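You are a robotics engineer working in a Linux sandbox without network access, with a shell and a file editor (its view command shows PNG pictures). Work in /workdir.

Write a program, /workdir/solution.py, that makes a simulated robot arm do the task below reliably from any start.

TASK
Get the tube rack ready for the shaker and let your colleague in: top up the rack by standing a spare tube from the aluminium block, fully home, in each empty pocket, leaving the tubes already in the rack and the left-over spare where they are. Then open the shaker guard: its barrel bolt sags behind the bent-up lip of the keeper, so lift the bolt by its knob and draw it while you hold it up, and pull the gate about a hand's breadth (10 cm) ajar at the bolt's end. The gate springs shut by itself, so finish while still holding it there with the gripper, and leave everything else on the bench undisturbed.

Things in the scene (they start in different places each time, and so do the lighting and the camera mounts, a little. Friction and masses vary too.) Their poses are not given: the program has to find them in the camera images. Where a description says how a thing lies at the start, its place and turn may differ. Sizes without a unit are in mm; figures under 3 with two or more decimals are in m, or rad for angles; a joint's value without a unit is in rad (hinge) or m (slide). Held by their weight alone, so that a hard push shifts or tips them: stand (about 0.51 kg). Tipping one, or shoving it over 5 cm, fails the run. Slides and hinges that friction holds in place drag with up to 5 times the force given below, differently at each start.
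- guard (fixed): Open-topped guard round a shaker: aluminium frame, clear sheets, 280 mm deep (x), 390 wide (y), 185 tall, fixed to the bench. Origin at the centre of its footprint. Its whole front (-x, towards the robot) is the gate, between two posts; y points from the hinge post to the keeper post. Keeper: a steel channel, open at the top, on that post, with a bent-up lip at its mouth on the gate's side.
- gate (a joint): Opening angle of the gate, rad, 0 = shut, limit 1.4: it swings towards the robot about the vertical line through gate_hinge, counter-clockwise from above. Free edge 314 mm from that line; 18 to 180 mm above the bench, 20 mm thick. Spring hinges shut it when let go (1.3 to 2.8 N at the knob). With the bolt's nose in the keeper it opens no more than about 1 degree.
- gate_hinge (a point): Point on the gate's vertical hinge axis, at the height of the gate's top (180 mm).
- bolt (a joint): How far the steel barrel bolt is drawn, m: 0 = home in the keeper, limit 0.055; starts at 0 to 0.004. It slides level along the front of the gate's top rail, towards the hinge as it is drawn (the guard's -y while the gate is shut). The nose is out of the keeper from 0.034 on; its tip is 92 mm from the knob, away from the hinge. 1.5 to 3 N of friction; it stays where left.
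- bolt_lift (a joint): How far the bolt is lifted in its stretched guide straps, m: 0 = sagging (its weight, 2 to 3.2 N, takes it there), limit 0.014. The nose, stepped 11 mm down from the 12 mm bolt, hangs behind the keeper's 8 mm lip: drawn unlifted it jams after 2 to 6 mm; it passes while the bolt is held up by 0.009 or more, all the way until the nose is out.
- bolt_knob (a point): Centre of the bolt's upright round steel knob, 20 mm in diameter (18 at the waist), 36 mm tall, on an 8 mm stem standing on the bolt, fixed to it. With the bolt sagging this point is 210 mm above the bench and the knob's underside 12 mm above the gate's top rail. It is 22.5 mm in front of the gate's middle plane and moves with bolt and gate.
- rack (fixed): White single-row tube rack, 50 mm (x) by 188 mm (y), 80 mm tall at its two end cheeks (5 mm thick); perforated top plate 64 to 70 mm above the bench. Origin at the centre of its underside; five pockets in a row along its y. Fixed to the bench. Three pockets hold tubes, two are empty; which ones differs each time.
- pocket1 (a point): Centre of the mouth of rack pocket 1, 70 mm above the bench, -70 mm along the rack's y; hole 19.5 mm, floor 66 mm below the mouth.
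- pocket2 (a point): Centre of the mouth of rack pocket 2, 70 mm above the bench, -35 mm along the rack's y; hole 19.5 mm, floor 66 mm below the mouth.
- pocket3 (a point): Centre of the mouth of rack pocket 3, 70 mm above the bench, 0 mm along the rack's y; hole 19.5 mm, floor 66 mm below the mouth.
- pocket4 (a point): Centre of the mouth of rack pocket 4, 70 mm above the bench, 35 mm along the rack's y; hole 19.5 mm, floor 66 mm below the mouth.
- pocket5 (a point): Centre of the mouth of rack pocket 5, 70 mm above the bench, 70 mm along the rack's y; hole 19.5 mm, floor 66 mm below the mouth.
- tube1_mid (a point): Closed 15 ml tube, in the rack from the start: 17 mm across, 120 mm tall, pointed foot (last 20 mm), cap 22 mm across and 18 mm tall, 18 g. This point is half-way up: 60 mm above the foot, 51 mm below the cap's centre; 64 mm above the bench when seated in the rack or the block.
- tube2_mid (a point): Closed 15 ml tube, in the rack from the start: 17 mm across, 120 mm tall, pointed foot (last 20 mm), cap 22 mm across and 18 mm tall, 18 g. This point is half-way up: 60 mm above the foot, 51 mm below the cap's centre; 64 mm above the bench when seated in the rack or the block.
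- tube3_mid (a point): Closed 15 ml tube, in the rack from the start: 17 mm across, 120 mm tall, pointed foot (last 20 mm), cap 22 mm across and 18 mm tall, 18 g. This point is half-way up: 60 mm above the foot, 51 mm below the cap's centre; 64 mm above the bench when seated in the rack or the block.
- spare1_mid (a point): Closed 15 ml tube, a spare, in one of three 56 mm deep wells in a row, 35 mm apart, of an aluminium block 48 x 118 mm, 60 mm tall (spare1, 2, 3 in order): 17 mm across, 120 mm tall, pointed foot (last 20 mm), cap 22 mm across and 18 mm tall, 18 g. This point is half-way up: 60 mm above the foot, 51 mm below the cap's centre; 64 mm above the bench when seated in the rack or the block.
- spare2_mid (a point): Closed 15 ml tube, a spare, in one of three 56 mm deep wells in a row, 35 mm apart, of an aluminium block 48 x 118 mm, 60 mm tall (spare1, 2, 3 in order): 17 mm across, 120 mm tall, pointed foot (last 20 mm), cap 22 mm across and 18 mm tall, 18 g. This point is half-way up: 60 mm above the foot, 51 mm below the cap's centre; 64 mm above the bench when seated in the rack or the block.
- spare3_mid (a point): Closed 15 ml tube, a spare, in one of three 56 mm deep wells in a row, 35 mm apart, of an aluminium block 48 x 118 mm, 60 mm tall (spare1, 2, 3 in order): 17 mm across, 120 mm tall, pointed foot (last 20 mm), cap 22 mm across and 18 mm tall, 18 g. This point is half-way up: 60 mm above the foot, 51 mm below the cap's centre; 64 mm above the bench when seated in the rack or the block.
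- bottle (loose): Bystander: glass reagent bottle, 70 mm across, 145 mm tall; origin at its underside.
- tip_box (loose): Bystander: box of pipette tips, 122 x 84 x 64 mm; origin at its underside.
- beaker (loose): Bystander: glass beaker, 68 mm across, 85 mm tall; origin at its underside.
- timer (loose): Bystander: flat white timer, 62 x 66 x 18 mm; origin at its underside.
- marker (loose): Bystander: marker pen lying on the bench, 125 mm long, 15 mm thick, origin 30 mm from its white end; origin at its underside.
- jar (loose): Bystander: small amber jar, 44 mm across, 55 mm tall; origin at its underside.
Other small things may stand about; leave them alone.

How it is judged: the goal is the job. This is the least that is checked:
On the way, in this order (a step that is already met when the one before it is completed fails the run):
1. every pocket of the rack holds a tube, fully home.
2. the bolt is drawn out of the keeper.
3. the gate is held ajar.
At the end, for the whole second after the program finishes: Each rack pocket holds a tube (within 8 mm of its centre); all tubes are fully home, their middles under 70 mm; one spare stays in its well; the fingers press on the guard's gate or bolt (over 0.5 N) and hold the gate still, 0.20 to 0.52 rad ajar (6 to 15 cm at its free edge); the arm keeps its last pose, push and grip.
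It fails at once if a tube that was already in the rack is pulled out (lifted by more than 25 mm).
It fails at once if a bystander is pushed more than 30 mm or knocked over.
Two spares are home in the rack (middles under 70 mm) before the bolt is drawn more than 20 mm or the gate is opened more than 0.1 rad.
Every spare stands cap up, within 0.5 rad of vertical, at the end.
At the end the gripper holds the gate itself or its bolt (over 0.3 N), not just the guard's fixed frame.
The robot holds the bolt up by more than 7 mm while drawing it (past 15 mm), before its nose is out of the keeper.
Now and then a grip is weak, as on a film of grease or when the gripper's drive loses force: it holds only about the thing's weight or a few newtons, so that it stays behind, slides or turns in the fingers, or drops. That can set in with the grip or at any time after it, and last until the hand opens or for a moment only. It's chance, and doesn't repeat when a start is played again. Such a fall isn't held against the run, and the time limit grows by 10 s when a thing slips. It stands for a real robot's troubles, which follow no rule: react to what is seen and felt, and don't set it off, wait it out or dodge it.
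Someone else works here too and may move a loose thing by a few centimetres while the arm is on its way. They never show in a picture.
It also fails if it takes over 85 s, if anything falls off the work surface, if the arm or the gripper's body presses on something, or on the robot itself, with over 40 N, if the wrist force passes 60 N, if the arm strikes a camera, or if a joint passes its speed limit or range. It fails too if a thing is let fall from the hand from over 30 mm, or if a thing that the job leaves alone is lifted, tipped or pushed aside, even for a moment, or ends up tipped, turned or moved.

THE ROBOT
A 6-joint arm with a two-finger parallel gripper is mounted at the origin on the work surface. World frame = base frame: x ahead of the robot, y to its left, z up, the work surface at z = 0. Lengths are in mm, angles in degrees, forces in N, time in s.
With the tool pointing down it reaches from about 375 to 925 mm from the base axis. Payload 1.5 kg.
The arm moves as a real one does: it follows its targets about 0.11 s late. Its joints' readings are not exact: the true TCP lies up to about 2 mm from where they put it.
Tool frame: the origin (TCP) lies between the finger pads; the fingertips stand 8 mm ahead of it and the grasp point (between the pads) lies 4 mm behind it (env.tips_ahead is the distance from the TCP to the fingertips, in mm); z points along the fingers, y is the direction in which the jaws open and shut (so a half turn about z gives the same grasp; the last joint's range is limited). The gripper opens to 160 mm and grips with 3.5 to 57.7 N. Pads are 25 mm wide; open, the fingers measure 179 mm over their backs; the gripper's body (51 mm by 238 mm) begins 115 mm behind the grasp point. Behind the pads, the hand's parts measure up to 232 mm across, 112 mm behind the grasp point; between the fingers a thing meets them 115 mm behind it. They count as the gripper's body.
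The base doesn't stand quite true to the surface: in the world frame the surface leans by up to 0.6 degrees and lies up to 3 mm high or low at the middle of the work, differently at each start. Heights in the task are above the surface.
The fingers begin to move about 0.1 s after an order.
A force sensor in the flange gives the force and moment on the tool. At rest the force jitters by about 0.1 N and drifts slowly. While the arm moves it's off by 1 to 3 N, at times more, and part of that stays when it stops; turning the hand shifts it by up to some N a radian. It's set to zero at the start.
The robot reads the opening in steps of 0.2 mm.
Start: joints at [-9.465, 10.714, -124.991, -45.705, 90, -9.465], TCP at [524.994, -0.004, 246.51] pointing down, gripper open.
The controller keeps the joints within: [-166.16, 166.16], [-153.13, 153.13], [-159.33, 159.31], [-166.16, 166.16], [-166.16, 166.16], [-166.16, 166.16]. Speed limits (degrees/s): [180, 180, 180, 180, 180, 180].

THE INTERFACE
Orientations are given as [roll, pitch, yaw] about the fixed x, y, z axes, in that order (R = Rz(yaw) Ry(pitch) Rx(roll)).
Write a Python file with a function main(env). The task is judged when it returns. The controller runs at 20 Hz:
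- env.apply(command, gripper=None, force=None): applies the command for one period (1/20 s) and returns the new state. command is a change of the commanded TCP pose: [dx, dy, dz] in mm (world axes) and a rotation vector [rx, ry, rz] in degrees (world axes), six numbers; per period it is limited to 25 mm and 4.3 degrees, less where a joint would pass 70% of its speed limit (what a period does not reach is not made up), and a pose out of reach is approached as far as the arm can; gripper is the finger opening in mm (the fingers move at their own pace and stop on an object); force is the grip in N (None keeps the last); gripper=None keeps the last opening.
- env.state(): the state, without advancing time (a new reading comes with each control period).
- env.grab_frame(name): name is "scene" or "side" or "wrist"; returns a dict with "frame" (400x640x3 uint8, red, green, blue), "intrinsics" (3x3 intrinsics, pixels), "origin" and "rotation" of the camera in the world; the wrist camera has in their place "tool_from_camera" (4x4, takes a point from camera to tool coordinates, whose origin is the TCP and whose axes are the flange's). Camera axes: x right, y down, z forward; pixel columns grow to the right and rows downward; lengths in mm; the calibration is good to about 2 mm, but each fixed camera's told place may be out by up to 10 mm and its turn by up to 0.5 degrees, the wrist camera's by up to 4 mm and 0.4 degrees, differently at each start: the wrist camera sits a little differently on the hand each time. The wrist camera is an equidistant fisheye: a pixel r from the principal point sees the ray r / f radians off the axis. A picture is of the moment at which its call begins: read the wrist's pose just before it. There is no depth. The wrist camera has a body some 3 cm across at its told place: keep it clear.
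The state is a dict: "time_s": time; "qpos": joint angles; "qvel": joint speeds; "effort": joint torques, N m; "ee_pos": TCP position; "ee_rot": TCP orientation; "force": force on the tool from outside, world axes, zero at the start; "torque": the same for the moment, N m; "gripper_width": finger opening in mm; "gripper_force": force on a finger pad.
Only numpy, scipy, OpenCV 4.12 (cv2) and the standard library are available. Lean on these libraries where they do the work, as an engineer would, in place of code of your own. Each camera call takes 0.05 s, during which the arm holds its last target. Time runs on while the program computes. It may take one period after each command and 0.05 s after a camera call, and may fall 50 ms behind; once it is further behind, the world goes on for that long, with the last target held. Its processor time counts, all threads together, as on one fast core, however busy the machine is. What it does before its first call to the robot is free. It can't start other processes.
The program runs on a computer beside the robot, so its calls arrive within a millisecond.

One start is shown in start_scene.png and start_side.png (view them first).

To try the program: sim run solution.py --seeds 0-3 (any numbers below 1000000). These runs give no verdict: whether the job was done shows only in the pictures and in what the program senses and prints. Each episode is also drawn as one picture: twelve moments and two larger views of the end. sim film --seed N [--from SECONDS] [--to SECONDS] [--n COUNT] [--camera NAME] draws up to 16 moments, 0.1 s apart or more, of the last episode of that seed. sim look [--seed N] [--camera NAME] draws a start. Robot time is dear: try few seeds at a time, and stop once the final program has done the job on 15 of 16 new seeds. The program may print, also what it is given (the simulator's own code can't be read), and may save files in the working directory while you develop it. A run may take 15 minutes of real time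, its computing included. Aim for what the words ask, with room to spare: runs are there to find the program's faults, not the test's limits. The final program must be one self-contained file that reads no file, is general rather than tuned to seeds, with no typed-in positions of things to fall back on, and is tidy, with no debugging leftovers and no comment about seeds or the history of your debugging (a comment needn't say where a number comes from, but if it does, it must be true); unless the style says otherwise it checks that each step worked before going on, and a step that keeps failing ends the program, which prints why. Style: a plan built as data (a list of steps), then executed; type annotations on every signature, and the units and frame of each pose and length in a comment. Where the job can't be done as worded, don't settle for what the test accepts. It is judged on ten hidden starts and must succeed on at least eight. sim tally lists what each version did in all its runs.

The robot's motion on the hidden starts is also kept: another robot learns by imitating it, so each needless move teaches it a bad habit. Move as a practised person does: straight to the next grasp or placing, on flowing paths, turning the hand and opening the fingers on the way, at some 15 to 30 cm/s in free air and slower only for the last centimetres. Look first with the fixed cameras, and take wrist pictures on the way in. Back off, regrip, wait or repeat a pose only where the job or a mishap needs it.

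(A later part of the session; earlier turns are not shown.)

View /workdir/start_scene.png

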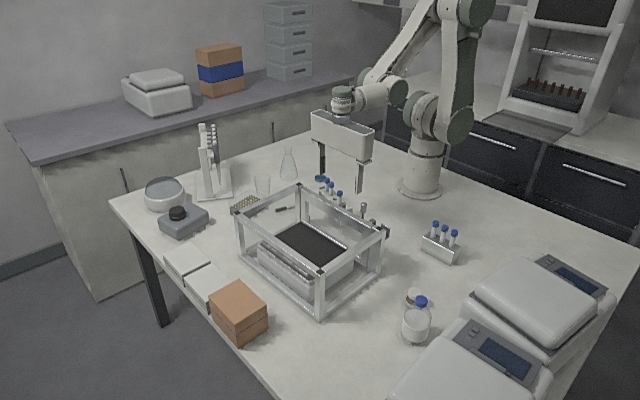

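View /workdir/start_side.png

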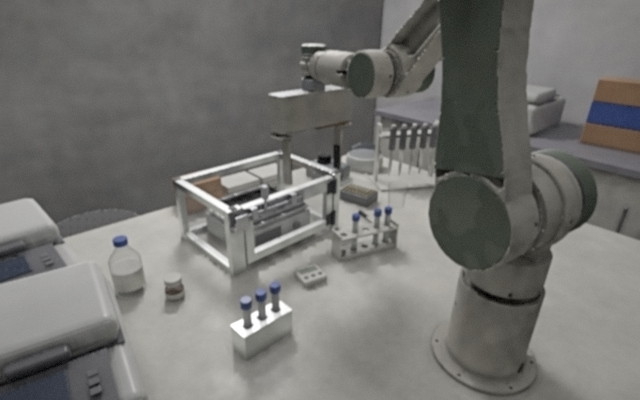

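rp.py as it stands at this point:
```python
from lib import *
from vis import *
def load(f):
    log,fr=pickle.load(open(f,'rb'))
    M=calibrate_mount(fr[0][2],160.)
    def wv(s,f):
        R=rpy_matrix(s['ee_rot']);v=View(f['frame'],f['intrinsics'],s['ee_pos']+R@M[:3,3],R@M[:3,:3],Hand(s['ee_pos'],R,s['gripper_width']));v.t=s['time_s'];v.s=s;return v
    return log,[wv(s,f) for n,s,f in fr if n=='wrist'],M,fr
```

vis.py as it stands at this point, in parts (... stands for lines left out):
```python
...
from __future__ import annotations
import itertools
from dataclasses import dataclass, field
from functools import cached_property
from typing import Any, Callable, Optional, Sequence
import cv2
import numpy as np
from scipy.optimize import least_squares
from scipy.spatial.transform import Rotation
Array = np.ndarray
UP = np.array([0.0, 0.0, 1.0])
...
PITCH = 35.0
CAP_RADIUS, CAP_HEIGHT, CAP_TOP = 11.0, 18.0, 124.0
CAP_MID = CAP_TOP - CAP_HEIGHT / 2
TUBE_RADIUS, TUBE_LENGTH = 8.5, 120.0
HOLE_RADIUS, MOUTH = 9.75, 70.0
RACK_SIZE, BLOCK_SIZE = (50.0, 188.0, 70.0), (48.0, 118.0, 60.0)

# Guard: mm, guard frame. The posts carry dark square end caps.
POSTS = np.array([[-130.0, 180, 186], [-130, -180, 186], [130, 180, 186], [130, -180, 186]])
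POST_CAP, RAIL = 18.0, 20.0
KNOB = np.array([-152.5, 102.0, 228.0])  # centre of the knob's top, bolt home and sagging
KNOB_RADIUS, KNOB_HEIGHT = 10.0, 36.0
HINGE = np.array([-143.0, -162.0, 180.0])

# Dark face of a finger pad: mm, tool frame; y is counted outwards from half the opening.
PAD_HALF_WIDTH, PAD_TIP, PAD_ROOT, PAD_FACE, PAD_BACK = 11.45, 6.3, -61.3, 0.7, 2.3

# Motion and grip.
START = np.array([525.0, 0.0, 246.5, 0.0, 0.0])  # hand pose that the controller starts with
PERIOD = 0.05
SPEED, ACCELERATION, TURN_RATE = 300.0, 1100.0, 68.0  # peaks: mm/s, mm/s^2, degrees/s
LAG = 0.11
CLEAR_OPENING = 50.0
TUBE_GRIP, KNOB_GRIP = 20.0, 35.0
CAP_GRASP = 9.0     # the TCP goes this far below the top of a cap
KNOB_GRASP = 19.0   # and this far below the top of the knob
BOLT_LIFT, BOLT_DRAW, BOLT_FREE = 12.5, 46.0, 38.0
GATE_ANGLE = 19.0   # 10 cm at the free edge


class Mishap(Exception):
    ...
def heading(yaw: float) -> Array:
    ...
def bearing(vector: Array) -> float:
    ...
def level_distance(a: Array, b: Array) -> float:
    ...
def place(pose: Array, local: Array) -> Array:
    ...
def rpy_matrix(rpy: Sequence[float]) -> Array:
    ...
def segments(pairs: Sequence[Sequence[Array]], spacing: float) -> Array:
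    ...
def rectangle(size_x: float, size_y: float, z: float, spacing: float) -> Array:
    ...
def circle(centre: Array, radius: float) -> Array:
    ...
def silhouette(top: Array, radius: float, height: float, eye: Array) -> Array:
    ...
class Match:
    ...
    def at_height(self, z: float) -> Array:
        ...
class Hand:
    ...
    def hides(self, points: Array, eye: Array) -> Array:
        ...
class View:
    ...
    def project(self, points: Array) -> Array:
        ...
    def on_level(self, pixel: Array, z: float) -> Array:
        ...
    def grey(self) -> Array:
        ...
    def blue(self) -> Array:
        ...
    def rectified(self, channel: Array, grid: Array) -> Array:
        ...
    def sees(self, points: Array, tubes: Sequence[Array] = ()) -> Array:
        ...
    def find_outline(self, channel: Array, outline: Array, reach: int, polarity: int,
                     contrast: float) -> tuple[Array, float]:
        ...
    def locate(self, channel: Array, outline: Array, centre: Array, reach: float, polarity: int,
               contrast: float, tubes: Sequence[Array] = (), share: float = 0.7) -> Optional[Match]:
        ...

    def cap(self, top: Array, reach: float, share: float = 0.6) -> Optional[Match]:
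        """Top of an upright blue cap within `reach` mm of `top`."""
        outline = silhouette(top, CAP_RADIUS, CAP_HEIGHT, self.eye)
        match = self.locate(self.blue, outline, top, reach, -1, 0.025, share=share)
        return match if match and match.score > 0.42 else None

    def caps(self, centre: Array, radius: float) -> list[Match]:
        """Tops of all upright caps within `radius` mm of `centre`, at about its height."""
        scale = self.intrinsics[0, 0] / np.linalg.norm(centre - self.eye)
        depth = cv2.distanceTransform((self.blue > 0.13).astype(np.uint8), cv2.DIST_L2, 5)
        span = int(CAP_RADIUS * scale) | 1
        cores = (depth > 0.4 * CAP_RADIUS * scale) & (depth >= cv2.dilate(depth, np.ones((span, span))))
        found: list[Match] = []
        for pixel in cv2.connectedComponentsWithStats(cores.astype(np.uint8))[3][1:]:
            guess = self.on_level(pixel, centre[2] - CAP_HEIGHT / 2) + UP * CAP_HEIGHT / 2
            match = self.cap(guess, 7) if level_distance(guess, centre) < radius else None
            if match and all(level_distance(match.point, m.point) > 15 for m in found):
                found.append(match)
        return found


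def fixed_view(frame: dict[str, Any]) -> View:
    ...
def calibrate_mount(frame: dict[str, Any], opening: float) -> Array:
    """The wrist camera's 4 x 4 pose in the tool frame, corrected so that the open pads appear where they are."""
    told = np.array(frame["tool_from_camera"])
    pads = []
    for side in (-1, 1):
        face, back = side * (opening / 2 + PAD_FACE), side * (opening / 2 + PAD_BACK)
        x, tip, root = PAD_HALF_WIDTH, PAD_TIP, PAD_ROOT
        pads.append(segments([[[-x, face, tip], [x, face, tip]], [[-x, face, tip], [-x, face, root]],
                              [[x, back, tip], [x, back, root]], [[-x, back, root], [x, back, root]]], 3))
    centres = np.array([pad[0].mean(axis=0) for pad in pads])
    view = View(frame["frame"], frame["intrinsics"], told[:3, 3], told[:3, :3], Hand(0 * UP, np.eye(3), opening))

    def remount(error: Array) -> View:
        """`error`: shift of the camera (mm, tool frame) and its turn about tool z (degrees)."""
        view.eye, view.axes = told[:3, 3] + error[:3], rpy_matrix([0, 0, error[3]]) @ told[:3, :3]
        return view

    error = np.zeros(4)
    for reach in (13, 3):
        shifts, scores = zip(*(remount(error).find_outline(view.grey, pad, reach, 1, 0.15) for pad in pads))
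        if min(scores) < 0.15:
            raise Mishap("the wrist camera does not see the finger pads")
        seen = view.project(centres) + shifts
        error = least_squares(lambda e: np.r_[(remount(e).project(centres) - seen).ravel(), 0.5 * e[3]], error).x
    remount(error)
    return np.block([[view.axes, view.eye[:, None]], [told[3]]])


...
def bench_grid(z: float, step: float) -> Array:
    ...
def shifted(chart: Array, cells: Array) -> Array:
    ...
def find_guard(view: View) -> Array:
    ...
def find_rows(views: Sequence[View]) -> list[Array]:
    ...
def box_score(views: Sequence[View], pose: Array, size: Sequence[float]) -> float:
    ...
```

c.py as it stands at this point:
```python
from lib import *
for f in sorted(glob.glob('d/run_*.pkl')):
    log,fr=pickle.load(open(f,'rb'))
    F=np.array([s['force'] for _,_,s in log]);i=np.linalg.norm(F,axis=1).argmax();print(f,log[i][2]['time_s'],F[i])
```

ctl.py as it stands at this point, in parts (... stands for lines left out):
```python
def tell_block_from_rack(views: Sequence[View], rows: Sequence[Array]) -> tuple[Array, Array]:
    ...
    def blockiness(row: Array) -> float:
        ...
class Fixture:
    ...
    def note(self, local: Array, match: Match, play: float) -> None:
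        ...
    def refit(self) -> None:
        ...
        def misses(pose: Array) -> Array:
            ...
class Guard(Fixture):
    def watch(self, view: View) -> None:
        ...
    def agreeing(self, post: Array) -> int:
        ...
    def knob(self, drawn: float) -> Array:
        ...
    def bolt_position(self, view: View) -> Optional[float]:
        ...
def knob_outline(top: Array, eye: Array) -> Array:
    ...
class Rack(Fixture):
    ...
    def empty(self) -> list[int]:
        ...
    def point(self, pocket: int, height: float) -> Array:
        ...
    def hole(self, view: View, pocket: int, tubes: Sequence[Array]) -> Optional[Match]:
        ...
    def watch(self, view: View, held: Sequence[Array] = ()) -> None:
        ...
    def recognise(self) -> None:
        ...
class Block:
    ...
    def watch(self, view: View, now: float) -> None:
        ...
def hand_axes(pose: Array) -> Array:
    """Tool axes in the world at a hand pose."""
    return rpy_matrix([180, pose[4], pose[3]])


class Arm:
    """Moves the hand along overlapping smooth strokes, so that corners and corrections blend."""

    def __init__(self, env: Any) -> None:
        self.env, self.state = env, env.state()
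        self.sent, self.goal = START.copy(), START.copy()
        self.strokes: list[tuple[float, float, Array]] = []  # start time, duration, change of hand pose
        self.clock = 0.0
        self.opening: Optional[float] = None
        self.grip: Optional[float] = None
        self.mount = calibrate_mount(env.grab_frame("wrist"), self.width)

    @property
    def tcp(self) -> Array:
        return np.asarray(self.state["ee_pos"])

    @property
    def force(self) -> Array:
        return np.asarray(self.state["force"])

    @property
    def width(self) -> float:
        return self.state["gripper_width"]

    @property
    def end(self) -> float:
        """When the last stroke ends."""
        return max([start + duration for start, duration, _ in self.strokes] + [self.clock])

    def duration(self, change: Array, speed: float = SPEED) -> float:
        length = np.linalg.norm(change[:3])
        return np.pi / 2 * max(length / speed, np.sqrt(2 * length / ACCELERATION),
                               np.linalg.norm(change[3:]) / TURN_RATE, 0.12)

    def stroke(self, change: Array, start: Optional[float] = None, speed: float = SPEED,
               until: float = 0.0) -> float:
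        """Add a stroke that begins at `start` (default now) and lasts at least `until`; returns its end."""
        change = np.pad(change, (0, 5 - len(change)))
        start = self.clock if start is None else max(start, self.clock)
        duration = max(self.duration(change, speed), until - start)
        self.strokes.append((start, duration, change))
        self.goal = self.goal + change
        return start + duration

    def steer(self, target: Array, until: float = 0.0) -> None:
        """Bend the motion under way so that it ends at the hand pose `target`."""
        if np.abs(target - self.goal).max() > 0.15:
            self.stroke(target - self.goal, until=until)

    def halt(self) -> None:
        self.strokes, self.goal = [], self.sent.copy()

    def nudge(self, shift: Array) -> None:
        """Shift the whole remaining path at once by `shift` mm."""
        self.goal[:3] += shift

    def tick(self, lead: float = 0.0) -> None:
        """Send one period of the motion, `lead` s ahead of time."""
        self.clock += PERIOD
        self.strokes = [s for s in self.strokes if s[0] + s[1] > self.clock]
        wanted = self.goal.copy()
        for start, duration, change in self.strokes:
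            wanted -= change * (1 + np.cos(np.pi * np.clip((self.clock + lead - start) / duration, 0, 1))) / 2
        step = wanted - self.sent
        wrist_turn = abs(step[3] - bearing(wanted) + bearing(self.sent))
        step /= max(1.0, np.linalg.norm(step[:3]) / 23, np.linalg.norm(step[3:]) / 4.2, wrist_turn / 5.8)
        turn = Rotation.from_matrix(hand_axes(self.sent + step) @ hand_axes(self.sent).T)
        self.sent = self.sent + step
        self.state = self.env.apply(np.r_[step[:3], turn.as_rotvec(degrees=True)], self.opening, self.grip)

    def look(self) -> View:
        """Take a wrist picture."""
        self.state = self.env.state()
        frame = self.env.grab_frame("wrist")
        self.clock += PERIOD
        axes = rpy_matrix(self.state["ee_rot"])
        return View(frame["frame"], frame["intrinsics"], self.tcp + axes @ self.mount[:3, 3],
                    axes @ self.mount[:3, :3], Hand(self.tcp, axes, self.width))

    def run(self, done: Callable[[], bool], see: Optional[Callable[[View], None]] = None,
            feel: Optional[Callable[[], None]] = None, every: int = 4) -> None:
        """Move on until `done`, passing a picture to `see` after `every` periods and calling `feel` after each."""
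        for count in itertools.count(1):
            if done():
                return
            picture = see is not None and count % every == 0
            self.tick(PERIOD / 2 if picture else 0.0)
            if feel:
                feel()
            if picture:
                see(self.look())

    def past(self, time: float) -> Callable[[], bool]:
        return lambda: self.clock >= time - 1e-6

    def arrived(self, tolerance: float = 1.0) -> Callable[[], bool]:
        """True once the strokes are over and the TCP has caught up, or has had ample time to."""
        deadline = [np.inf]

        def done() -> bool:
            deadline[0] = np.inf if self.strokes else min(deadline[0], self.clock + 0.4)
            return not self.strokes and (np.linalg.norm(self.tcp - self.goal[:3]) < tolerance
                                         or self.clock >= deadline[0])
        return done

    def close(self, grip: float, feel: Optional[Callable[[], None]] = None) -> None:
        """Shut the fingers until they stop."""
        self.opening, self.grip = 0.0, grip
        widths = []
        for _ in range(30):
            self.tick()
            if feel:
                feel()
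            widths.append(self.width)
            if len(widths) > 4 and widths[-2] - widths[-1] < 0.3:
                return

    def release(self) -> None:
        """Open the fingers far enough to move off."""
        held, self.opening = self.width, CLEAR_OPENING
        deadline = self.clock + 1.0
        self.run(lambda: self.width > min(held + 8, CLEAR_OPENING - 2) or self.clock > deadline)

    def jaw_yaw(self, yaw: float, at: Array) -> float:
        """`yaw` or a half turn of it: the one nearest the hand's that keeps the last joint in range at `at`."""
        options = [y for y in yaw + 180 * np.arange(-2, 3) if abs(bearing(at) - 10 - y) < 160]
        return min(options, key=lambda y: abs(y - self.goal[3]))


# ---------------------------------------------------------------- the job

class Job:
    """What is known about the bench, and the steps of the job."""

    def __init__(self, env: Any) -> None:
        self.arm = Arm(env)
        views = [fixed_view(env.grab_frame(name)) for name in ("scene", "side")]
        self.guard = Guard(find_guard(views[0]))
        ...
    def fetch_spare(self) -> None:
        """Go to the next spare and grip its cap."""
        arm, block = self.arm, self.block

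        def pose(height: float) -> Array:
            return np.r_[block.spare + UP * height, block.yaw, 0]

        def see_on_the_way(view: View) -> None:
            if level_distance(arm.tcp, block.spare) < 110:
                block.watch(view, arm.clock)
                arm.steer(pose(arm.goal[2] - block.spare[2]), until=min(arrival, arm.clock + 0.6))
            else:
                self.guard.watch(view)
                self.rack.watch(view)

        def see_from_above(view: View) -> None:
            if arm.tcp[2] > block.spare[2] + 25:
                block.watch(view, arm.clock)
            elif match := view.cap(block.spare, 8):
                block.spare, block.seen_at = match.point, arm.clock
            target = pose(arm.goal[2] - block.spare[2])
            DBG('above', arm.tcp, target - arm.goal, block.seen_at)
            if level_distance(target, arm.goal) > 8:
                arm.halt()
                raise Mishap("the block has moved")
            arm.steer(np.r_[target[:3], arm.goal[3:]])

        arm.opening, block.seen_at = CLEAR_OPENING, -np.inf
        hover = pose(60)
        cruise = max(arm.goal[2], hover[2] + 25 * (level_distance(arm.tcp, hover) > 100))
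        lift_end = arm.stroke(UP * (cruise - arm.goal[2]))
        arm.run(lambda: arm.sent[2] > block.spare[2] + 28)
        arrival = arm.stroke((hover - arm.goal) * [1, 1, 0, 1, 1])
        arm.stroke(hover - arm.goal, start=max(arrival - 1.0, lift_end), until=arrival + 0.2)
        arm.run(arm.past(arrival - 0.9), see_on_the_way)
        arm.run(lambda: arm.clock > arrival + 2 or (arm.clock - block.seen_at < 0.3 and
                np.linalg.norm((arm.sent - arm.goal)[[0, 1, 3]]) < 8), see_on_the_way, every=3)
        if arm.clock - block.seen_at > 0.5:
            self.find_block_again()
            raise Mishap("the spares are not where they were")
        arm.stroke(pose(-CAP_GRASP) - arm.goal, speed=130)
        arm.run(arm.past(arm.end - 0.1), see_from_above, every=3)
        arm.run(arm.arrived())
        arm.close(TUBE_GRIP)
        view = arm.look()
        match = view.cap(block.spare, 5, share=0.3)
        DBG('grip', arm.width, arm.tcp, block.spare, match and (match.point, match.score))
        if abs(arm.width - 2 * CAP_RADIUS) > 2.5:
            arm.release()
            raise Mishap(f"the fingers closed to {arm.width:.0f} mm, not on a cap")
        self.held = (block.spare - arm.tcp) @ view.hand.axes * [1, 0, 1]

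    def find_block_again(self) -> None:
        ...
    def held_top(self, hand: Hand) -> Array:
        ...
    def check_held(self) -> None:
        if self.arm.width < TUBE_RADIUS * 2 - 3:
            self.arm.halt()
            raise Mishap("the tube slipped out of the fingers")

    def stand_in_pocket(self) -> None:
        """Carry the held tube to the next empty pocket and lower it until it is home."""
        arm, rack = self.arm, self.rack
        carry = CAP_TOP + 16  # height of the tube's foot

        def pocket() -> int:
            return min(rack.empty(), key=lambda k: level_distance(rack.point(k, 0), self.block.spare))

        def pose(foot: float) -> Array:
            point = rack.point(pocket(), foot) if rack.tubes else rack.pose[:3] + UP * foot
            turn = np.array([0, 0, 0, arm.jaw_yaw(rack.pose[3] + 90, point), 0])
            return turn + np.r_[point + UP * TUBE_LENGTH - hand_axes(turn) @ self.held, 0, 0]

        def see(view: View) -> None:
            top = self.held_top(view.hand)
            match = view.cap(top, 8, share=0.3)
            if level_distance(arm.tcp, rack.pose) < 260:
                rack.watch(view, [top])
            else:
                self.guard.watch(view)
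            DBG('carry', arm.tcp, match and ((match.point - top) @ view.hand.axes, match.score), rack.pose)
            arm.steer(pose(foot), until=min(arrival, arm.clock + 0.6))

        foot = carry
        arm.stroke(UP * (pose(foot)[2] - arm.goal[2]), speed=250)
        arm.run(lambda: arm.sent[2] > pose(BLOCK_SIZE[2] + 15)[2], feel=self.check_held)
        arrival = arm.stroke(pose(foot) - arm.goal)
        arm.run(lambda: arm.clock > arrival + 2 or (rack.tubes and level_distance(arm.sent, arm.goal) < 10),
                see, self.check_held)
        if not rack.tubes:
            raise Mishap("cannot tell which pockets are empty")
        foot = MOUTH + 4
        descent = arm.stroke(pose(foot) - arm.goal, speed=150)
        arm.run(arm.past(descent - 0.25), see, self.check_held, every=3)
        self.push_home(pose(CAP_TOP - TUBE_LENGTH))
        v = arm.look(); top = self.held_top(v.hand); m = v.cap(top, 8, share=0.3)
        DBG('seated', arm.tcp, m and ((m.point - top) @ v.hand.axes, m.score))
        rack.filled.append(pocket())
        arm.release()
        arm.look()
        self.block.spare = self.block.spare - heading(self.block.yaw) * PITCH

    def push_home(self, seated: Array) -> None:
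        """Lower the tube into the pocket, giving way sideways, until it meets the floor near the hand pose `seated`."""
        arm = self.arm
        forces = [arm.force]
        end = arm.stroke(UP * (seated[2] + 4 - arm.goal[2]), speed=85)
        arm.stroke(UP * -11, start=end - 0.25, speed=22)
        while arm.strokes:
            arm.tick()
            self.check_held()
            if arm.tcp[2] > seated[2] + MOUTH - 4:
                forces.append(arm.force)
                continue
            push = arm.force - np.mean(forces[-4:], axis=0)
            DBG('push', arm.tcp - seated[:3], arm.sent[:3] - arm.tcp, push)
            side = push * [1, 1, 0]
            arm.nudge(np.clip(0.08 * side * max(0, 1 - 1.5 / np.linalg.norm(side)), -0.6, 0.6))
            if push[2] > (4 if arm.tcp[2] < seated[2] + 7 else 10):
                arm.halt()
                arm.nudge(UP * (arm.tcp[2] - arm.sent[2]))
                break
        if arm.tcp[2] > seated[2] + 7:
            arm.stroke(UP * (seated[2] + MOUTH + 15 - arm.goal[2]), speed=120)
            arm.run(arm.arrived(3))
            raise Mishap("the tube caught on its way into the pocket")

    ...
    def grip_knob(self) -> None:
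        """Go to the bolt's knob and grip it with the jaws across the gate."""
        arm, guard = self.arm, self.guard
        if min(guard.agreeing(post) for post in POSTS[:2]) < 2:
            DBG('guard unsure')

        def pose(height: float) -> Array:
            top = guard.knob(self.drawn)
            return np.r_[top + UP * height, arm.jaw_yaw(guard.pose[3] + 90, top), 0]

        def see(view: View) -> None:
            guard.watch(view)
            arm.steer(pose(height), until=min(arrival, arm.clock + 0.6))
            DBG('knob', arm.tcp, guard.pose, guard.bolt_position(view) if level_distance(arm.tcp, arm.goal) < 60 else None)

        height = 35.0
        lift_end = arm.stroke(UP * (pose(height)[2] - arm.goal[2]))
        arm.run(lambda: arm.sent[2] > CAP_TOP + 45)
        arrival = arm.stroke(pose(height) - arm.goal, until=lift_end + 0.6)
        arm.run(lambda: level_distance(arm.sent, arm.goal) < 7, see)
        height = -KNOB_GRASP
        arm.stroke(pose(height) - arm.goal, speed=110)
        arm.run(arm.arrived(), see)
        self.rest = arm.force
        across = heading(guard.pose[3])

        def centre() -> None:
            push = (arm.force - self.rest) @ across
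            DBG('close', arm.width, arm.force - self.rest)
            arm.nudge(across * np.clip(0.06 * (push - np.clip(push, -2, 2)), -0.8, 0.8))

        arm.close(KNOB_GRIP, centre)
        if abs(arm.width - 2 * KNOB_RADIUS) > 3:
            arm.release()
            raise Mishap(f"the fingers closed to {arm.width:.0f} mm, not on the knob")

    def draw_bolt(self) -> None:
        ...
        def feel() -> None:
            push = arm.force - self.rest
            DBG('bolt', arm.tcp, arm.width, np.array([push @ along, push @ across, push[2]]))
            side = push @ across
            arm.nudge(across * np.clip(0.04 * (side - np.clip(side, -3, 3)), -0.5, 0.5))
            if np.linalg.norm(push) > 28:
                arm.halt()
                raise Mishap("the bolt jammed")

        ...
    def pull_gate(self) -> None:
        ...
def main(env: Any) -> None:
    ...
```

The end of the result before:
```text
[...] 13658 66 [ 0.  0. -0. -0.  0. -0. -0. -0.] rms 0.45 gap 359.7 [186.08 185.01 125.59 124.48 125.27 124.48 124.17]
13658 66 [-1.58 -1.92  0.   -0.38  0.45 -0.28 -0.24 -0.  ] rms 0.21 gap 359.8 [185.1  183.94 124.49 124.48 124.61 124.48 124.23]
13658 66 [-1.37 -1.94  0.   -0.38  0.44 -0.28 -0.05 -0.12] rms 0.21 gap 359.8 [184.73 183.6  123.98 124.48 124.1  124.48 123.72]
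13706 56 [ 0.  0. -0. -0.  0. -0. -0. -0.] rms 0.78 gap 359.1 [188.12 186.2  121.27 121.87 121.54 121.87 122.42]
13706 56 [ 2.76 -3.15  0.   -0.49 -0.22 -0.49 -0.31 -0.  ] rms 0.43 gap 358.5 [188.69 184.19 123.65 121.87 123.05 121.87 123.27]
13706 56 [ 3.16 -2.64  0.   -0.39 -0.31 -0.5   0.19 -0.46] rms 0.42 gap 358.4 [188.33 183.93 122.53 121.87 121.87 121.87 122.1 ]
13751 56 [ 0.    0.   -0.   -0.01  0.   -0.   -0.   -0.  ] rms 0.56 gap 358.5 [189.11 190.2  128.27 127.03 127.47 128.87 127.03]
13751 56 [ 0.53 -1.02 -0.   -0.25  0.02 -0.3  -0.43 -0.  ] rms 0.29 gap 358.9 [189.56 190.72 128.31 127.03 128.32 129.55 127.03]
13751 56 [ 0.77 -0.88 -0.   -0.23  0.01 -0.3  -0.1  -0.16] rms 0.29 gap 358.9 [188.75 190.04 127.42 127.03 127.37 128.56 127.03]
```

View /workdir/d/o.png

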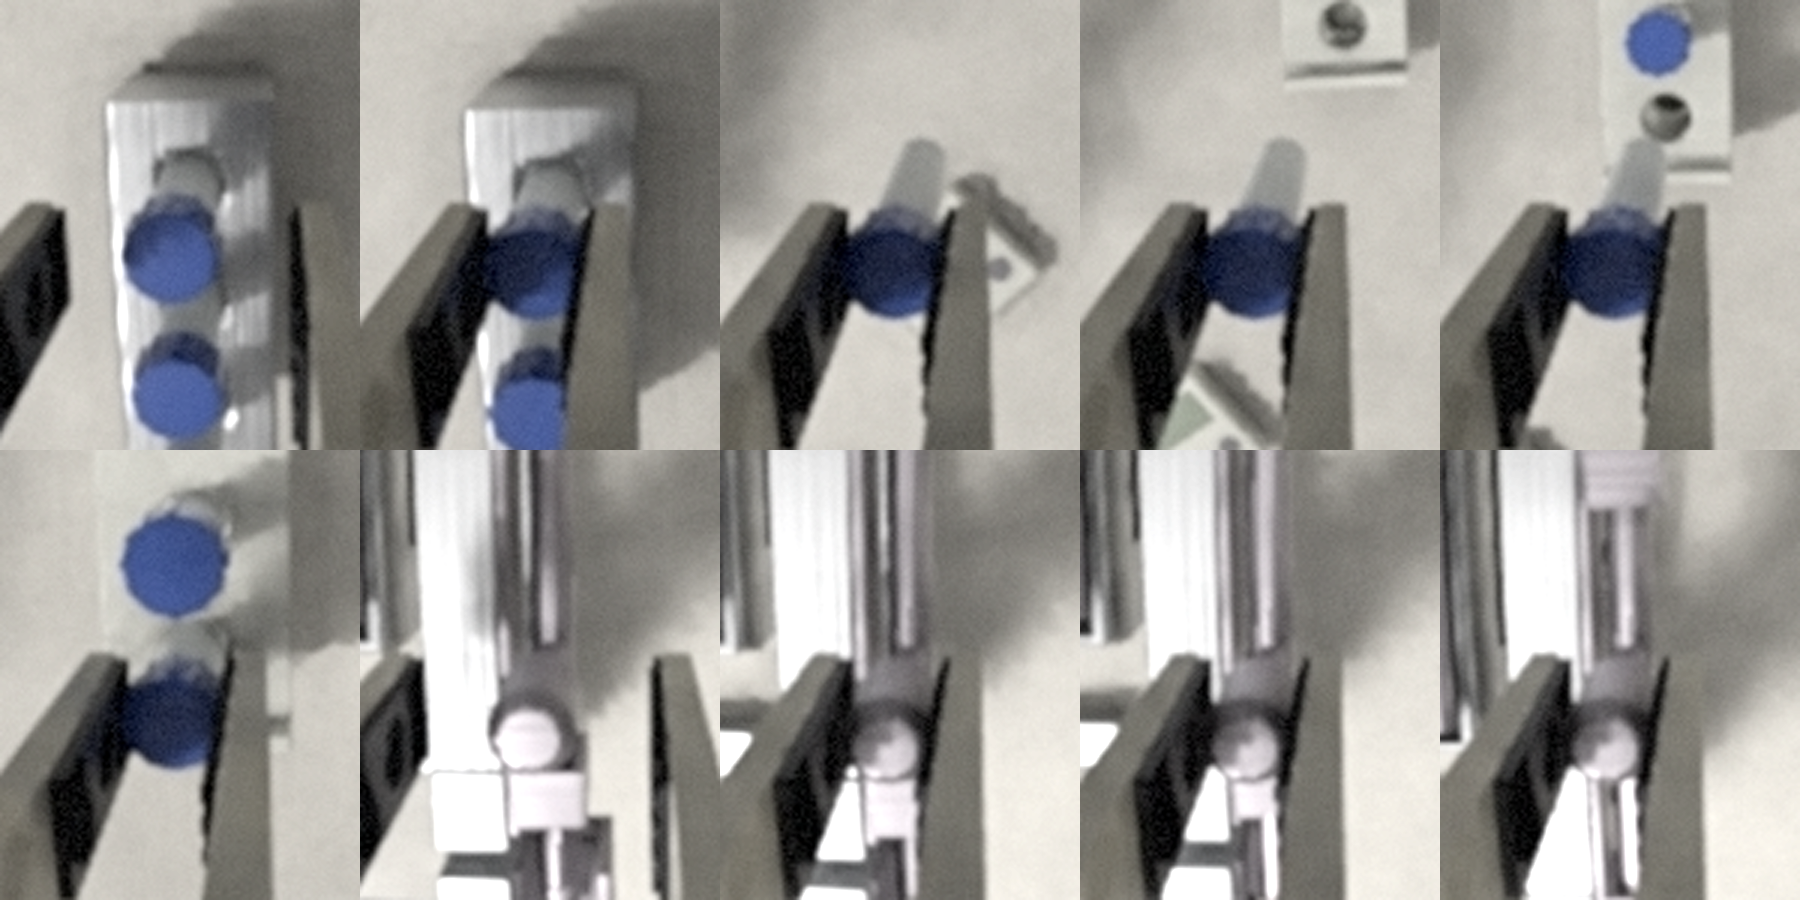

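```bash
cd /workdir; python3 - <<'E'
s=open('vis.py').read()
s=s.replace("""    return np.block([[view.axes, view.eye[:, None]], [told[3]]])""","""    return np.vstack([rpy_matrix(MOUNT_TWIST) @ np.c_[view.axes, view.eye], told[3]])""")
s=s.replace("""0.7, 2.3
""","""0.7, 2.3
MOUNT_TWIST = (-0.36, 0.1, -0.29)  # degrees about the TCP: mean camera error that the pads do not reveal
""")
s=s.replace("TUBE_GRIP, KNOB_GRIP = 20.0, 35.0","TUBE_GRIP, KNOB_GRIP = 16.0, 26.0")
s=s.replace("[-152.5, 102.0, 228.0]","[-152.5, 101.0, 228.0]")
s=s.replace("""            guess = self.on_level(pixel, centre[2] - CAP_HEIGHT / 2) + UP * CAP_HEIGHT / 2
            match = self.cap(guess, 7) if level_distance(guess, centre) < radius else None
""","""            guess = self.on_level(pixel, centre[2] - CAP_HEIGHT / 2) + UP * CAP_HEIGHT / 2
            match = self.cap(guess, 7) if level_distance(guess, centre) < radius and self.cap_coloured(pixel) else None
""")
s=s.replace("""    def caps(self""","""    def cap_coloured(self, pixel: Array) -> bool:
        \"\"\"Whether the blue at `pixel` is that of a cap, and not a greener one.\"\"\"
        red, green, blue = cv2.getRectSubPix(self.image, (5, 5), tuple(pixel)).mean(axis=(0, 1))
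        return green - red < 0.42 * (blue - red)

    def caps(self""")
open('vis.py','w').write(s)
E
cat > c.py <<'E'
from rp import *
import time
View.cap_coloured=lambda s,p:True
ims=[]
for f in sorted(glob.glob('d/run_*.pkl')):
    log,Vs,M,fr=load(f);out=[];T=[]
    for v in Vs:
        t=time.process_time();ms=v.caps(np.array([430,0,124.]),420);T.append(time.process_time()-t)
        for m in ms:
            r,g,b=cv2.getRectSubPix(v.image,(5,5),tuple(v.project(m.point-UP*9))).mean((0,1));out.append((m.score,(g-r)/(b-r)))
    out=np.array(out);print(f,np.histogram(out[:,0],np.arange(.4,.85,.05))[0],np.histogram(out[:,1],np.arange(-.1,.85,.1))[0],'%.3f'%np.mean(T))
    t=np.array([s['time_s'] for _,_,s in log]);print('  gaps',[(round(a,2),round(b,2)) for a,b in zip(t[1:],np.diff(t)) if b>.101])
    P=np.array([s['ee_pos'] for _,_,s in log]);sp=np.linalg.norm(np.diff(P,axis=0),axis=1)/np.diff(t)
    im=np.full((200,1700,3),255,np.uint8);cv2.polylines(im,[np.c_[t[1:]*65,199-sp/2].astype(np.int32)],False,(0,0,0))
    F=np.linalg.norm([s['force'] for _,_,s in log],axis=1);cv2.polylines(im,[np.c_[t*65,199-F*5].astype(np.int32)],False,(255,0,0));ims.append(im)
save('d/o.png',np.vstack(ims[:4]))
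E
python3 c.py
```

View /workdir/d/o.png

```text
d/run_13543_7633.pkl [ 1  3 16 15 39 26  0  0] [ 0  0  2 95  0  3  0  0  0] 0.023
  gaps []
d/run_13625_7510.pkl [ 2  7  6 24 39 29  0  0] [  0   0   1 102   0   4   0   0   0] 0.018
  gaps []
d/run_13632_7644.pkl [ 3  4  4 43 38 23  0  0] [  0   0   0 109   0   4   2   0   0] 0.018
  gaps []
d/run_13637_7606.pkl [ 7  8 14 22 41 30  0  0] [  0   0   0 110   0   6   6   0   0] 0.019
  gaps []
d/run_13658_7486.pkl [ 0  0  3 64 54 16  0  0] [  0   0   0 137   0   0   0   0   0] 0.018
  gaps []
d/run_13706_7715.pkl [ 1  6 12 20 44 29  3  0] [  0   0   5 106   0   4   0   0   0] 0.018
  gaps []
d/run_13751_7887.pkl [ 3  0 14 46 41  7  0  0] [  0   0   0 108   0   3   0   0   0] 0.018
  gaps []
```

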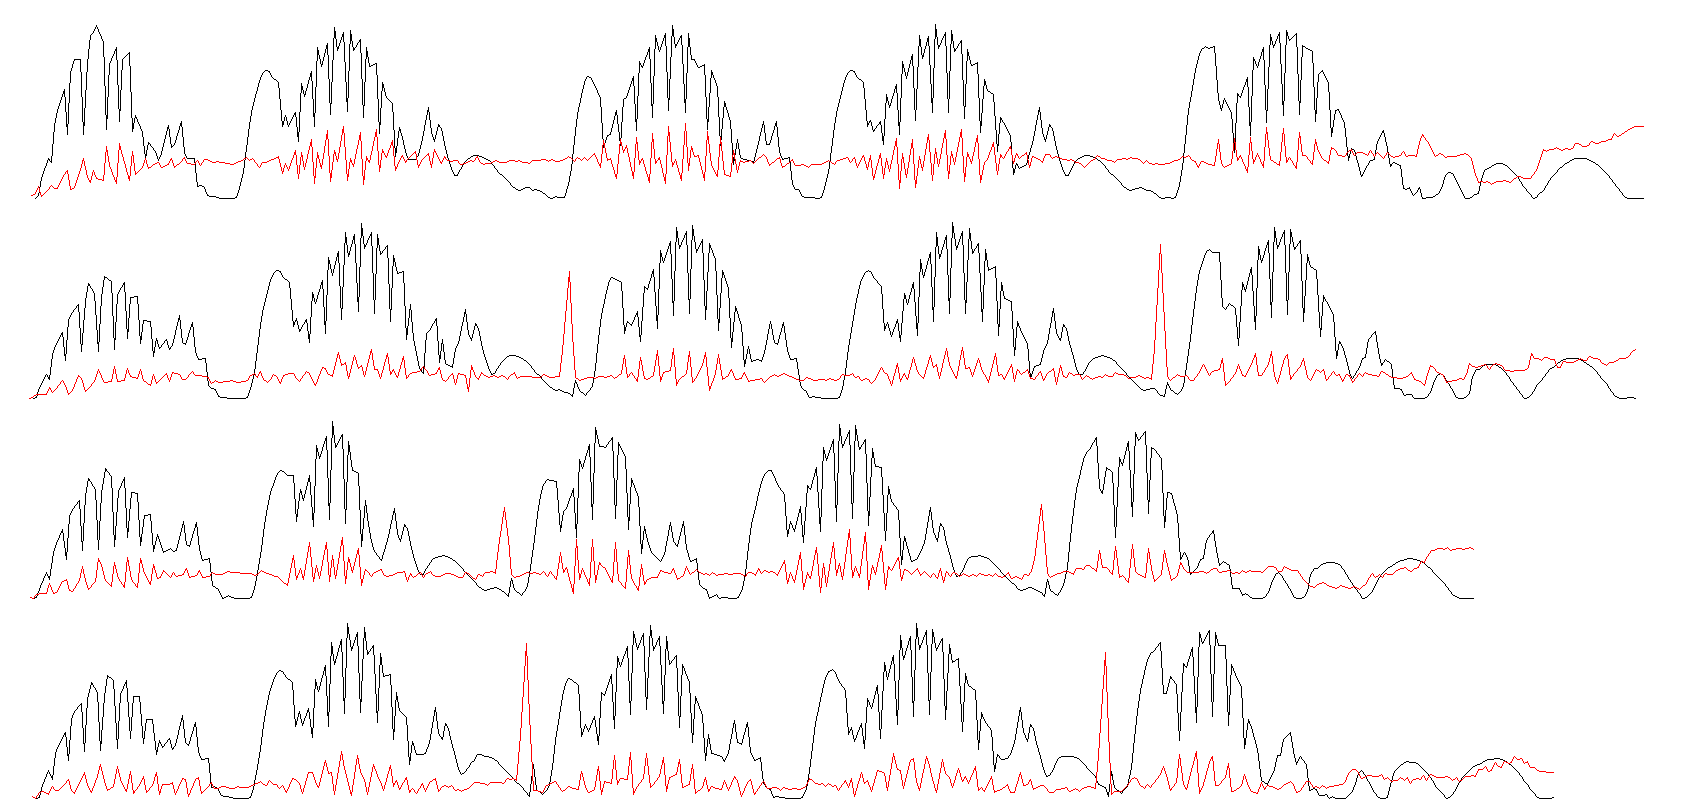

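```bash
cd /workdir; sed -i 's/green - red < 0.42 \* (blue - red)/green - red < 0.38 * (blue - red)/' vis.py; python3 - <<'E'
s=open('ctl.py').read()
s=s[:s.index('# ---------------------------------------------------------------- the job')]
open('trk.py','w').write(s)
E
cat > job.py <<'E'
class Grasp:
    """Remembers how a thing looks between the fingers, to tell how far it has slid since."""

    def __init__(self, view: View, channel: str, point: Array, size: tuple[int, int]) -> None:
        self.channel, self.size = channel, size  # size of the remembered patch, pixels
        self.pixel = tuple(view.project(point))
        self.scale = np.linalg.norm(point - view.eye) / view.intrinsics[0, 0]  # mm per pixel
        self.patch = cv2.getRectSubPix(getattr(view, channel), size, self.pixel)

    def shift(self, view: View) -> float:
        """Apparent shift in mm towards the camera's side of the hand; infinite if the thing is gone."""
        reach = 22
        strip = cv2.getRectSubPix(getattr(view, self.channel), (self.size[0] + 6, self.size[1] + 2 * reach), self.pixel)
        _, score, _, (_, row) = cv2.minMaxLoc(cv2.matchTemplate(strip, self.patch, cv2.TM_CCOEFF_NORMED))
        DBG('shift', reach - row, score)
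        return (reach - row) * self.scale if score > 0.5 else np.inf


# ---------------------------------------------------------------- the job

class Job:
    """What is known about the bench, and the steps of the job."""

    def __init__(self, env: Any) -> None:
        self.arm = Arm(env)
        views = [fixed_view(env.grab_frame(name)) for name in ("scene", "side")]
        self.guard = Guard(find_guard(views[0]))
        block, rack = tell_block_from_rack(views, find_rows(views))
        self.rack = Rack(rack)
        # The camera's side of the hand faces the rack, so that it sees the pockets on the way there.
        yaw = min(block[3] + 90, block[3] - 90, key=lambda y: heading(y) @ (block - rack)[:3])
        self.block = Block(block[:3] + heading(yaw) * PITCH + UP * CAP_TOP, yaw)
        self.guard.watch(self.arm.first_view)
        self.grasp: Optional[Grasp] = None
        self.held = np.zeros(3)  # top of the held cap, tool frame
        self.rest = np.zeros(3)  # force reading before the knob was gripped
        self.drawn = 2.0         # how far the bolt is drawn
        self.bolt_touched = False
        DBG('survey', self.guard.pose, block, rack)

    # ---- tubes

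    def fetch_spare(self) -> None:
        """Go to the next spare and grip its cap."""
        arm, block, rack = self.arm, self.block, self.rack

        def pose(height: float) -> Array:
            """Hand pose `height` mm above the top of the spare's cap."""
            return np.r_[block.spare + UP * height, block.yaw, 0]

        def see_in_passing(view: View) -> None:
            self.guard.watch(view)
            rack.watch(view)

        def see_block(view: View) -> None:
            self.guard.watch(view)
            block.watch(view, arm.clock)
            arm.steer(pose(arm.goal[2] - block.spare[2]), until=min(arrival, arm.clock + 0.6))

        def see_cap(view: View) -> None:
            if arm.tcp[2] > block.spare[2] + 25:
                block.watch(view, arm.clock)
            elif match := view.cap(block.spare, 8):
                block.spare, block.seen_at = match.point, arm.clock
            target = pose(arm.goal[2] - block.spare[2])
            DBG('above', arm.tcp, target - arm.goal, block.seen_at - arm.clock)
            if level_distance(target, arm.goal) > 8 or arm.clock - block.seen_at > 0.3:
                raise Mishap("the block has moved")
            arm.steer(np.r_[target[:3], arm.goal[3:]])

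        arm.opening, block.seen_at = CLEAR_OPENING, -np.inf
        self.leave(max(arm.goal[2], pose(60)[2] + 25 * (level_distance(arm.tcp, block.spare) > 100)))
        arrival = arm.stroke((pose(60) - arm.goal) * [1, 1, 0, 1, 1])
        arm.stroke(pose(60) - arm.goal, start=arrival - 1.0, until=arrival + 0.2)
        arm.run(lambda: level_distance(arm.sent, arm.goal) < 55, None if rack.filled else see_in_passing, every=7)
        arm.run(lambda: arm.clock > arrival + 2 or (arm.clock - block.seen_at < 0.3 and
                np.linalg.norm((arm.sent - arm.goal)[[0, 1, 3]]) < 8), see_block, every=3)
        if arm.clock - block.seen_at > 0.5:
            raise Mishap("the spares are not where they were")
        arm.stroke(pose(-CAP_GRASP) - arm.goal, speed=130)
        arm.run(arm.past(arm.end), see_cap, every=3)
        arm.run(arm.arrived())
        arm.close(TUBE_GRIP)
        DBG('grip', arm.width, arm.tcp, block.spare)
        if abs(arm.width - 2 * CAP_RADIUS) > 2.5:
            raise Mishap(f"the fingers closed to {arm.width:.0f} mm, not on a cap")
        view = arm.look()
        self.held = (block.spare - arm.tcp) @ view.hand.axes * [1, 0, 1]
        self.grasp = Grasp(view, "blue", block.spare - 4 * UP, (22, 50))

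    def leave(self, height: float) -> None:
        """Start rising to a TCP `height`; returns as soon as the open fingers are clear of the caps.

        A tube that has just been let go is checked on the way up.
        """
        arm, rack = self.arm, self.rack
        if arm.width < CLEAR_OPENING - 15:
            arm.release()
        arm.stroke(UP * (height - arm.goal[2]))
        arm.run(lambda: arm.sent[2] > CAP_TOP + 30)

    def check_held(self) -> None:
        if self.arm.width < 2 * TUBE_RADIUS - 3:
            raise Mishap("the tube slipped out of the fingers")

    def stand_in_pocket(self) -> None:
        """Carry the held tube to the next empty pocket and lower it until it is home."""
        arm, rack = self.arm, self.rack
        gripped = self.held.copy()

        def pocket() -> int:
            return min(rack.empty(), key=lambda k: level_distance(rack.point(k, 0), self.block.spare))

        def pose(foot: float) -> Array:
            """Hand pose that puts the tube's foot over the pocket, `foot` mm above the bench."""
            turn = np.array([0, 0, 0, arm.jaw_yaw(rack.pose[3] + 90, rack.pose), 0])
            # Until the empty pockets are known, aim short of the rack, from where the camera sees all of it.
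            point = rack.point(pocket(), foot) if rack.tubes else rack.point(0, foot) - 110 * heading(turn[3])
            return turn + np.r_[point + UP * TUBE_LENGTH - hand_axes(turn) @ self.held, 0, 0]

        def see(view: View) -> None:
            shift = self.grasp.shift(view)
            if 1 < shift < np.inf:  # the cap has slid towards the fingertips
                sight = gripped - arm.mount[:3, 3]
                self.held = gripped + UP * shift * np.linalg.norm(sight) / abs(sight[0])
            self.guard.watch(view)
            rack.watch(view, [view.hand.tcp + view.hand.axes @ self.held])
            DBG('carry', arm.tcp, rack.pose)
            arm.steer(pose(foot), until=min(arrival, arm.clock + 0.6))

        foot = CAP_TOP + 16
        arm.stroke(UP * (pose(foot)[2] - arm.goal[2]), speed=250)
        arm.run(lambda: arm.sent[2] > pose(CAP_TOP - 35)[2], feel=self.check_held)
        arrival = arm.stroke(pose(foot) - arm.goal)
        arm.run(arm.past(arm.clock + 0.3), see, self.check_held, every=5)
        arm.run(lambda: level_distance(arm.sent, arm.goal) < 130, feel=self.check_held)
        arm.run(lambda: arm.clock > arrival + 3 or (rack.tubes and level_distance(arm.sent, arm.goal) < 10),
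                see, self.check_held)
        if not rack.tubes:
            raise Mishap("cannot tell which pockets are empty")
        foot = MOUTH + 4
        descent = arm.stroke(pose(foot) - arm.goal, speed=150)
        arm.run(arm.past(descent - 0.3), see, self.check_held, every=3)
        self.push_home(pose(CAP_TOP - TUBE_LENGTH)[2])
        rack.filled.append(pocket())
        arm.release()
        self.block.spare = self.block.spare - heading(self.block.yaw) * PITCH

    def push_home(self, seated: float) -> None:
        """Lower the tube, giving way sideways, until it meets the pocket's floor near TCP height `seated`."""
        arm = self.arm
        free = [arm.force]
        end = arm.stroke(UP * (seated + 10 - arm.goal[2]), speed=80)
        arm.stroke(UP * -24, start=end - 0.4, speed=27)
        while arm.strokes:
            arm.tick()
            self.check_held()
            if arm.tcp[2] > seated + MOUTH:
                free.append(arm.force)
                continue
            push = arm.force - np.mean(free[-4:], axis=0)
            DBG('push', arm.tcp[2] - seated, push)
            side = push * [1, 1, 0]
            arm.nudge(np.clip(0.08 * side * max(0, 1 - 1.5 / np.linalg.norm(side)), -0.6, 0.6))
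            if push[2] > (3.5 if arm.tcp[2] < seated + 12 else 9):
                arm.halt()
                arm.nudge(UP * (arm.tcp[2] + 1 - arm.sent[2]))
                break
        DBG('seated', arm.tcp[2] - seated)
        if arm.tcp[2] > seated + 15:
            arm.stroke(UP * (seated + MOUTH + 15 - arm.goal[2]), speed=120)
            arm.run(arm.arrived(3))
            raise Mishap("the tube caught on its way into the pocket")

    # ---- guard

    def grip_knob(self) -> None:
        """Go to the bolt's knob and grip it with the jaws across the gate."""
        arm, guard = self.arm, self.guard
        DBG('posts', [guard.agreeing(post) for post in POSTS[:2]])

        def pose(height: float) -> Array:
            """Hand pose `height` mm above the top of the knob."""
            top = guard.knob(self.drawn)
            return np.r_[top + UP * height, arm.jaw_yaw(guard.pose[3] + 90, top), 0]

        def see(view: View) -> None:
            guard.watch(view)
            arm.steer(pose(height), until=min(arrival, arm.clock + 0.6))
            DBG('knob', arm.tcp, guard.pose, guard.bolt_position(view) if level_distance(arm.tcp, arm.goal) < 30 else None)

        def centre() -> None:
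            push = (arm.force - self.rest) @ across
            DBG('close', arm.width, arm.force - self.rest)
            arm.nudge(across * np.clip(0.06 * (push - np.clip(push, -2, 2)), -0.8, 0.8))

        height = 35.0
        self.leave(pose(height)[2])
        arrival = arm.stroke(pose(height) - arm.goal, until=arm.end + 0.6)
        arm.run(lambda: level_distance(arm.sent, arm.goal) < 90)
        arm.run(lambda: level_distance(arm.sent, arm.goal) < 7, see)
        height = -KNOB_GRASP
        arm.stroke(pose(height) - arm.goal, speed=110)
        arm.run(arm.arrived())
        self.rest, across = arm.force, heading(guard.pose[3])
        arm.close(KNOB_GRIP, centre)
        if abs(arm.width - 2 * KNOB_RADIUS) > 3:
            raise Mishap(f"the fingers closed to {arm.width:.0f} mm, not on the knob")
        self.grasp = Grasp(arm.look(), "grey", guard.knob(self.drawn), (22, 34))

    def draw_bolt(self) -> None:
        arm, guard = self.arm, self.guard
        along, across = heading(guard.pose[3] - 90), heading(guard.pose[3])

        def feel() -> None:
            push = arm.force - self.rest
            DBG('bolt', arm.tcp, arm.width, np.array([push @ along, push @ across, push[2]]))
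            side = push @ across
            arm.nudge(across * np.clip(0.04 * (side - np.clip(side, -3, 3)), -0.5, 0.5))
            if np.linalg.norm(push) > 28:
                raise Mishap("the bolt jammed")

        end = arm.stroke(UP * BOLT_LIFT, speed=45)
        arm.run(arm.past(end), feel=feel)
        self.grasp.shift(arm.look())
        end = arm.stroke(along * (BOLT_DRAW - self.drawn), speed=60)
        arm.run(arm.past(end), feel=feel)
        self.grasp.shift(arm.look())
        self.drawn = BOLT_DRAW

    def pull_gate(self) -> None:
        arm, guard = self.arm, self.guard
        hinge = place(guard.pose, HINGE)
        spoke = (arm.goal[:3] - hinge) * [1, 1, 0]
        radius, yaw = np.linalg.norm(spoke), bearing(spoke)
        start = arm.goal.copy()
        count = 28
        for k in range(1, count + 1):
            angle = GATE_ANGLE * (1 - np.cos(np.pi * k / count)) / 2
            arm.goal = start + np.r_[radius * heading(yaw + angle) - spoke, angle, 0]
            arm.tick()
            DBG('pull', arm.tcp, arm.width, arm.force - self.rest)
        arm.run(arm.arrived())
        self.grasp.shift(arm.look())


def main(env: Any) -> None:
    job = Job(env)
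    for step in (job.fetch_spare, job.stand_in_pocket, job.fetch_spare, job.stand_in_pocket,
                 job.grip_knob, job.draw_bolt, job.pull_gate):
        DBG(step.__name__)
        for k in range(3):
            try:
                step()
                break
            except Mishap as m:
                print(env.t, step.__name__, m)
                job.arm.halt()
                if step != job.fetch_spare:
                    for i in range(8):
                        job.arm.tick(); job.arm.tick(); job.arm.tick(); job.arm.look()
                    env.grab_frame('scene'); env.grab_frame('side')
                    return
E
python3 - <<'E'
s=open('trk.py').read()
s=s.replace("""        self.mount = calibrate_mount(env.grab_frame("wrist"), self.width)
""","""        frame = env.grab_frame("wrist")
        self.mount = calibrate_mount(frame, self.width)
        self.first_view = self.wrist_view(frame)
""")
s=s.replace("""        frame = self.env.grab_frame("wrist")
        self.clock += PERIOD
        axes""","""        self.clock += PERIOD
        return self.wrist_view(self.env.grab_frame("wrist"))

    def wrist_view(self, frame: dict[str, Any]) -> View:
        axes""")
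open('trk.py','w').write(s)
E
cat vis.py trk.py job.py harness.py > dev.py; sim run dev.py --seeds 7-18 | grep -v drawn
```

```text
seed 7: ran (25.02 s, 0.37 s of it while the program computed)
  peaks (forces smoothed over 0.04 s; joint_speed as a share of its limit): {'wrist_N': 14.64, 'joint_speed': 0.55}
  printed:
    tag 13432_7474 t 23.6667
seed 8: ran (25.28 s, 0.33 s of it while the program computed)
  peaks (forces smoothed over 0.04 s; joint_speed as a share of its limit): {'wrist_N': 14.46, 'joint_speed': 0.55}
  printed:
    tag 13927_7707 t 23.9333
seed 9: ran (23.77 s, 0.17 s of it while the program computed)
  peaks (forces smoothed over 0.04 s; joint_speed as a share of its limit): {'wrist_N': 14.12, 'joint_speed': 0.53}
  printed:
    tag 13651_7807 t 22.4167
seed 10: ran (22.73 s, 0.33 s of it while the program computed)
  peaks (forces smoothed over 0.04 s; joint_speed as a share of its limit): {'wrist_N': 24.31, 'joint_speed': 0.55}
  printed:
    tag 13633_7735 t 21.3833
seed 11: ran (28.47 s, 0.33 s of it while the program computed)
  peaks (forces smoothed over 0.04 s; joint_speed as a share of its limit): {'wrist_N': 13.13, 'joint_speed': 0.63}
  printed:
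    tag 13447_7888 t 27.125
seed 12: ran (24.76 s, 0.36 s of it while the program computed)
  peaks (forces smoothed over 0.04 s; joint_speed as a share of its limit): {'wrist_N': 27.32, 'joint_speed': 0.54}
  printed:
    tag 13539_7818 t 23.3417
seed 13: ran (25.77 s, 0.32 s of it while the program computed)
  peaks (forces smoothed over 0.04 s; joint_speed as a share of its limit): {'wrist_N': 16.37, 'joint_speed': 0.53}
  printed:
    tag 13816_7701 t 24.4167
seed 14: ran (24.37 s, 0.37 s of it while the program computed)
  peaks (forces smoothed over 0.04 s; joint_speed as a share of its limit): {'wrist_N': 24.84, 'joint_speed': 0.57}
  printed:
    tag 13676_7647 t 22.9417
seed 15: ran (24.87 s, 0.37 s of it while the program computed)
  peaks (forces smoothed over 0.04 s; joint_speed as a share of its limit): {'wrist_N': 14.72, 'joint_speed': 0.58}
  printed:
    tag 13532_7376 t 23.5167
seed 16: ran (7.32 s, 0.42 s of it while the program computed)
  peaks (forces smoothed over 0.04 s; joint_speed as a share of its limit): {'wrist_N': 4.47, 'joint_speed': 0.56}
  printed:
    4.2083 stand_in_pocket the tube slipped out of the fingers
    tag 13809_7719 t 5.7583
seed 17: ran (28.01 s, 0.31 s of it while the program computed)
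  peaks (forces smoothed over 0.04 s; joint_speed as a share of its limit): {'wrist_N': 18.78, 'joint_speed': 0.56}
  printed:
    tag 13671_7505 t 26.6583
seed 18: ran (25.73 s, 0.33 s of it while the program computed)
  peaks (forces smoothed over 0.04 s; joint_speed as a share of its limit): {'wrist_N': 16.94, 'joint_speed': 0.61}
  printed:
    tag 13595_7720 t 24.3833
12 run
```

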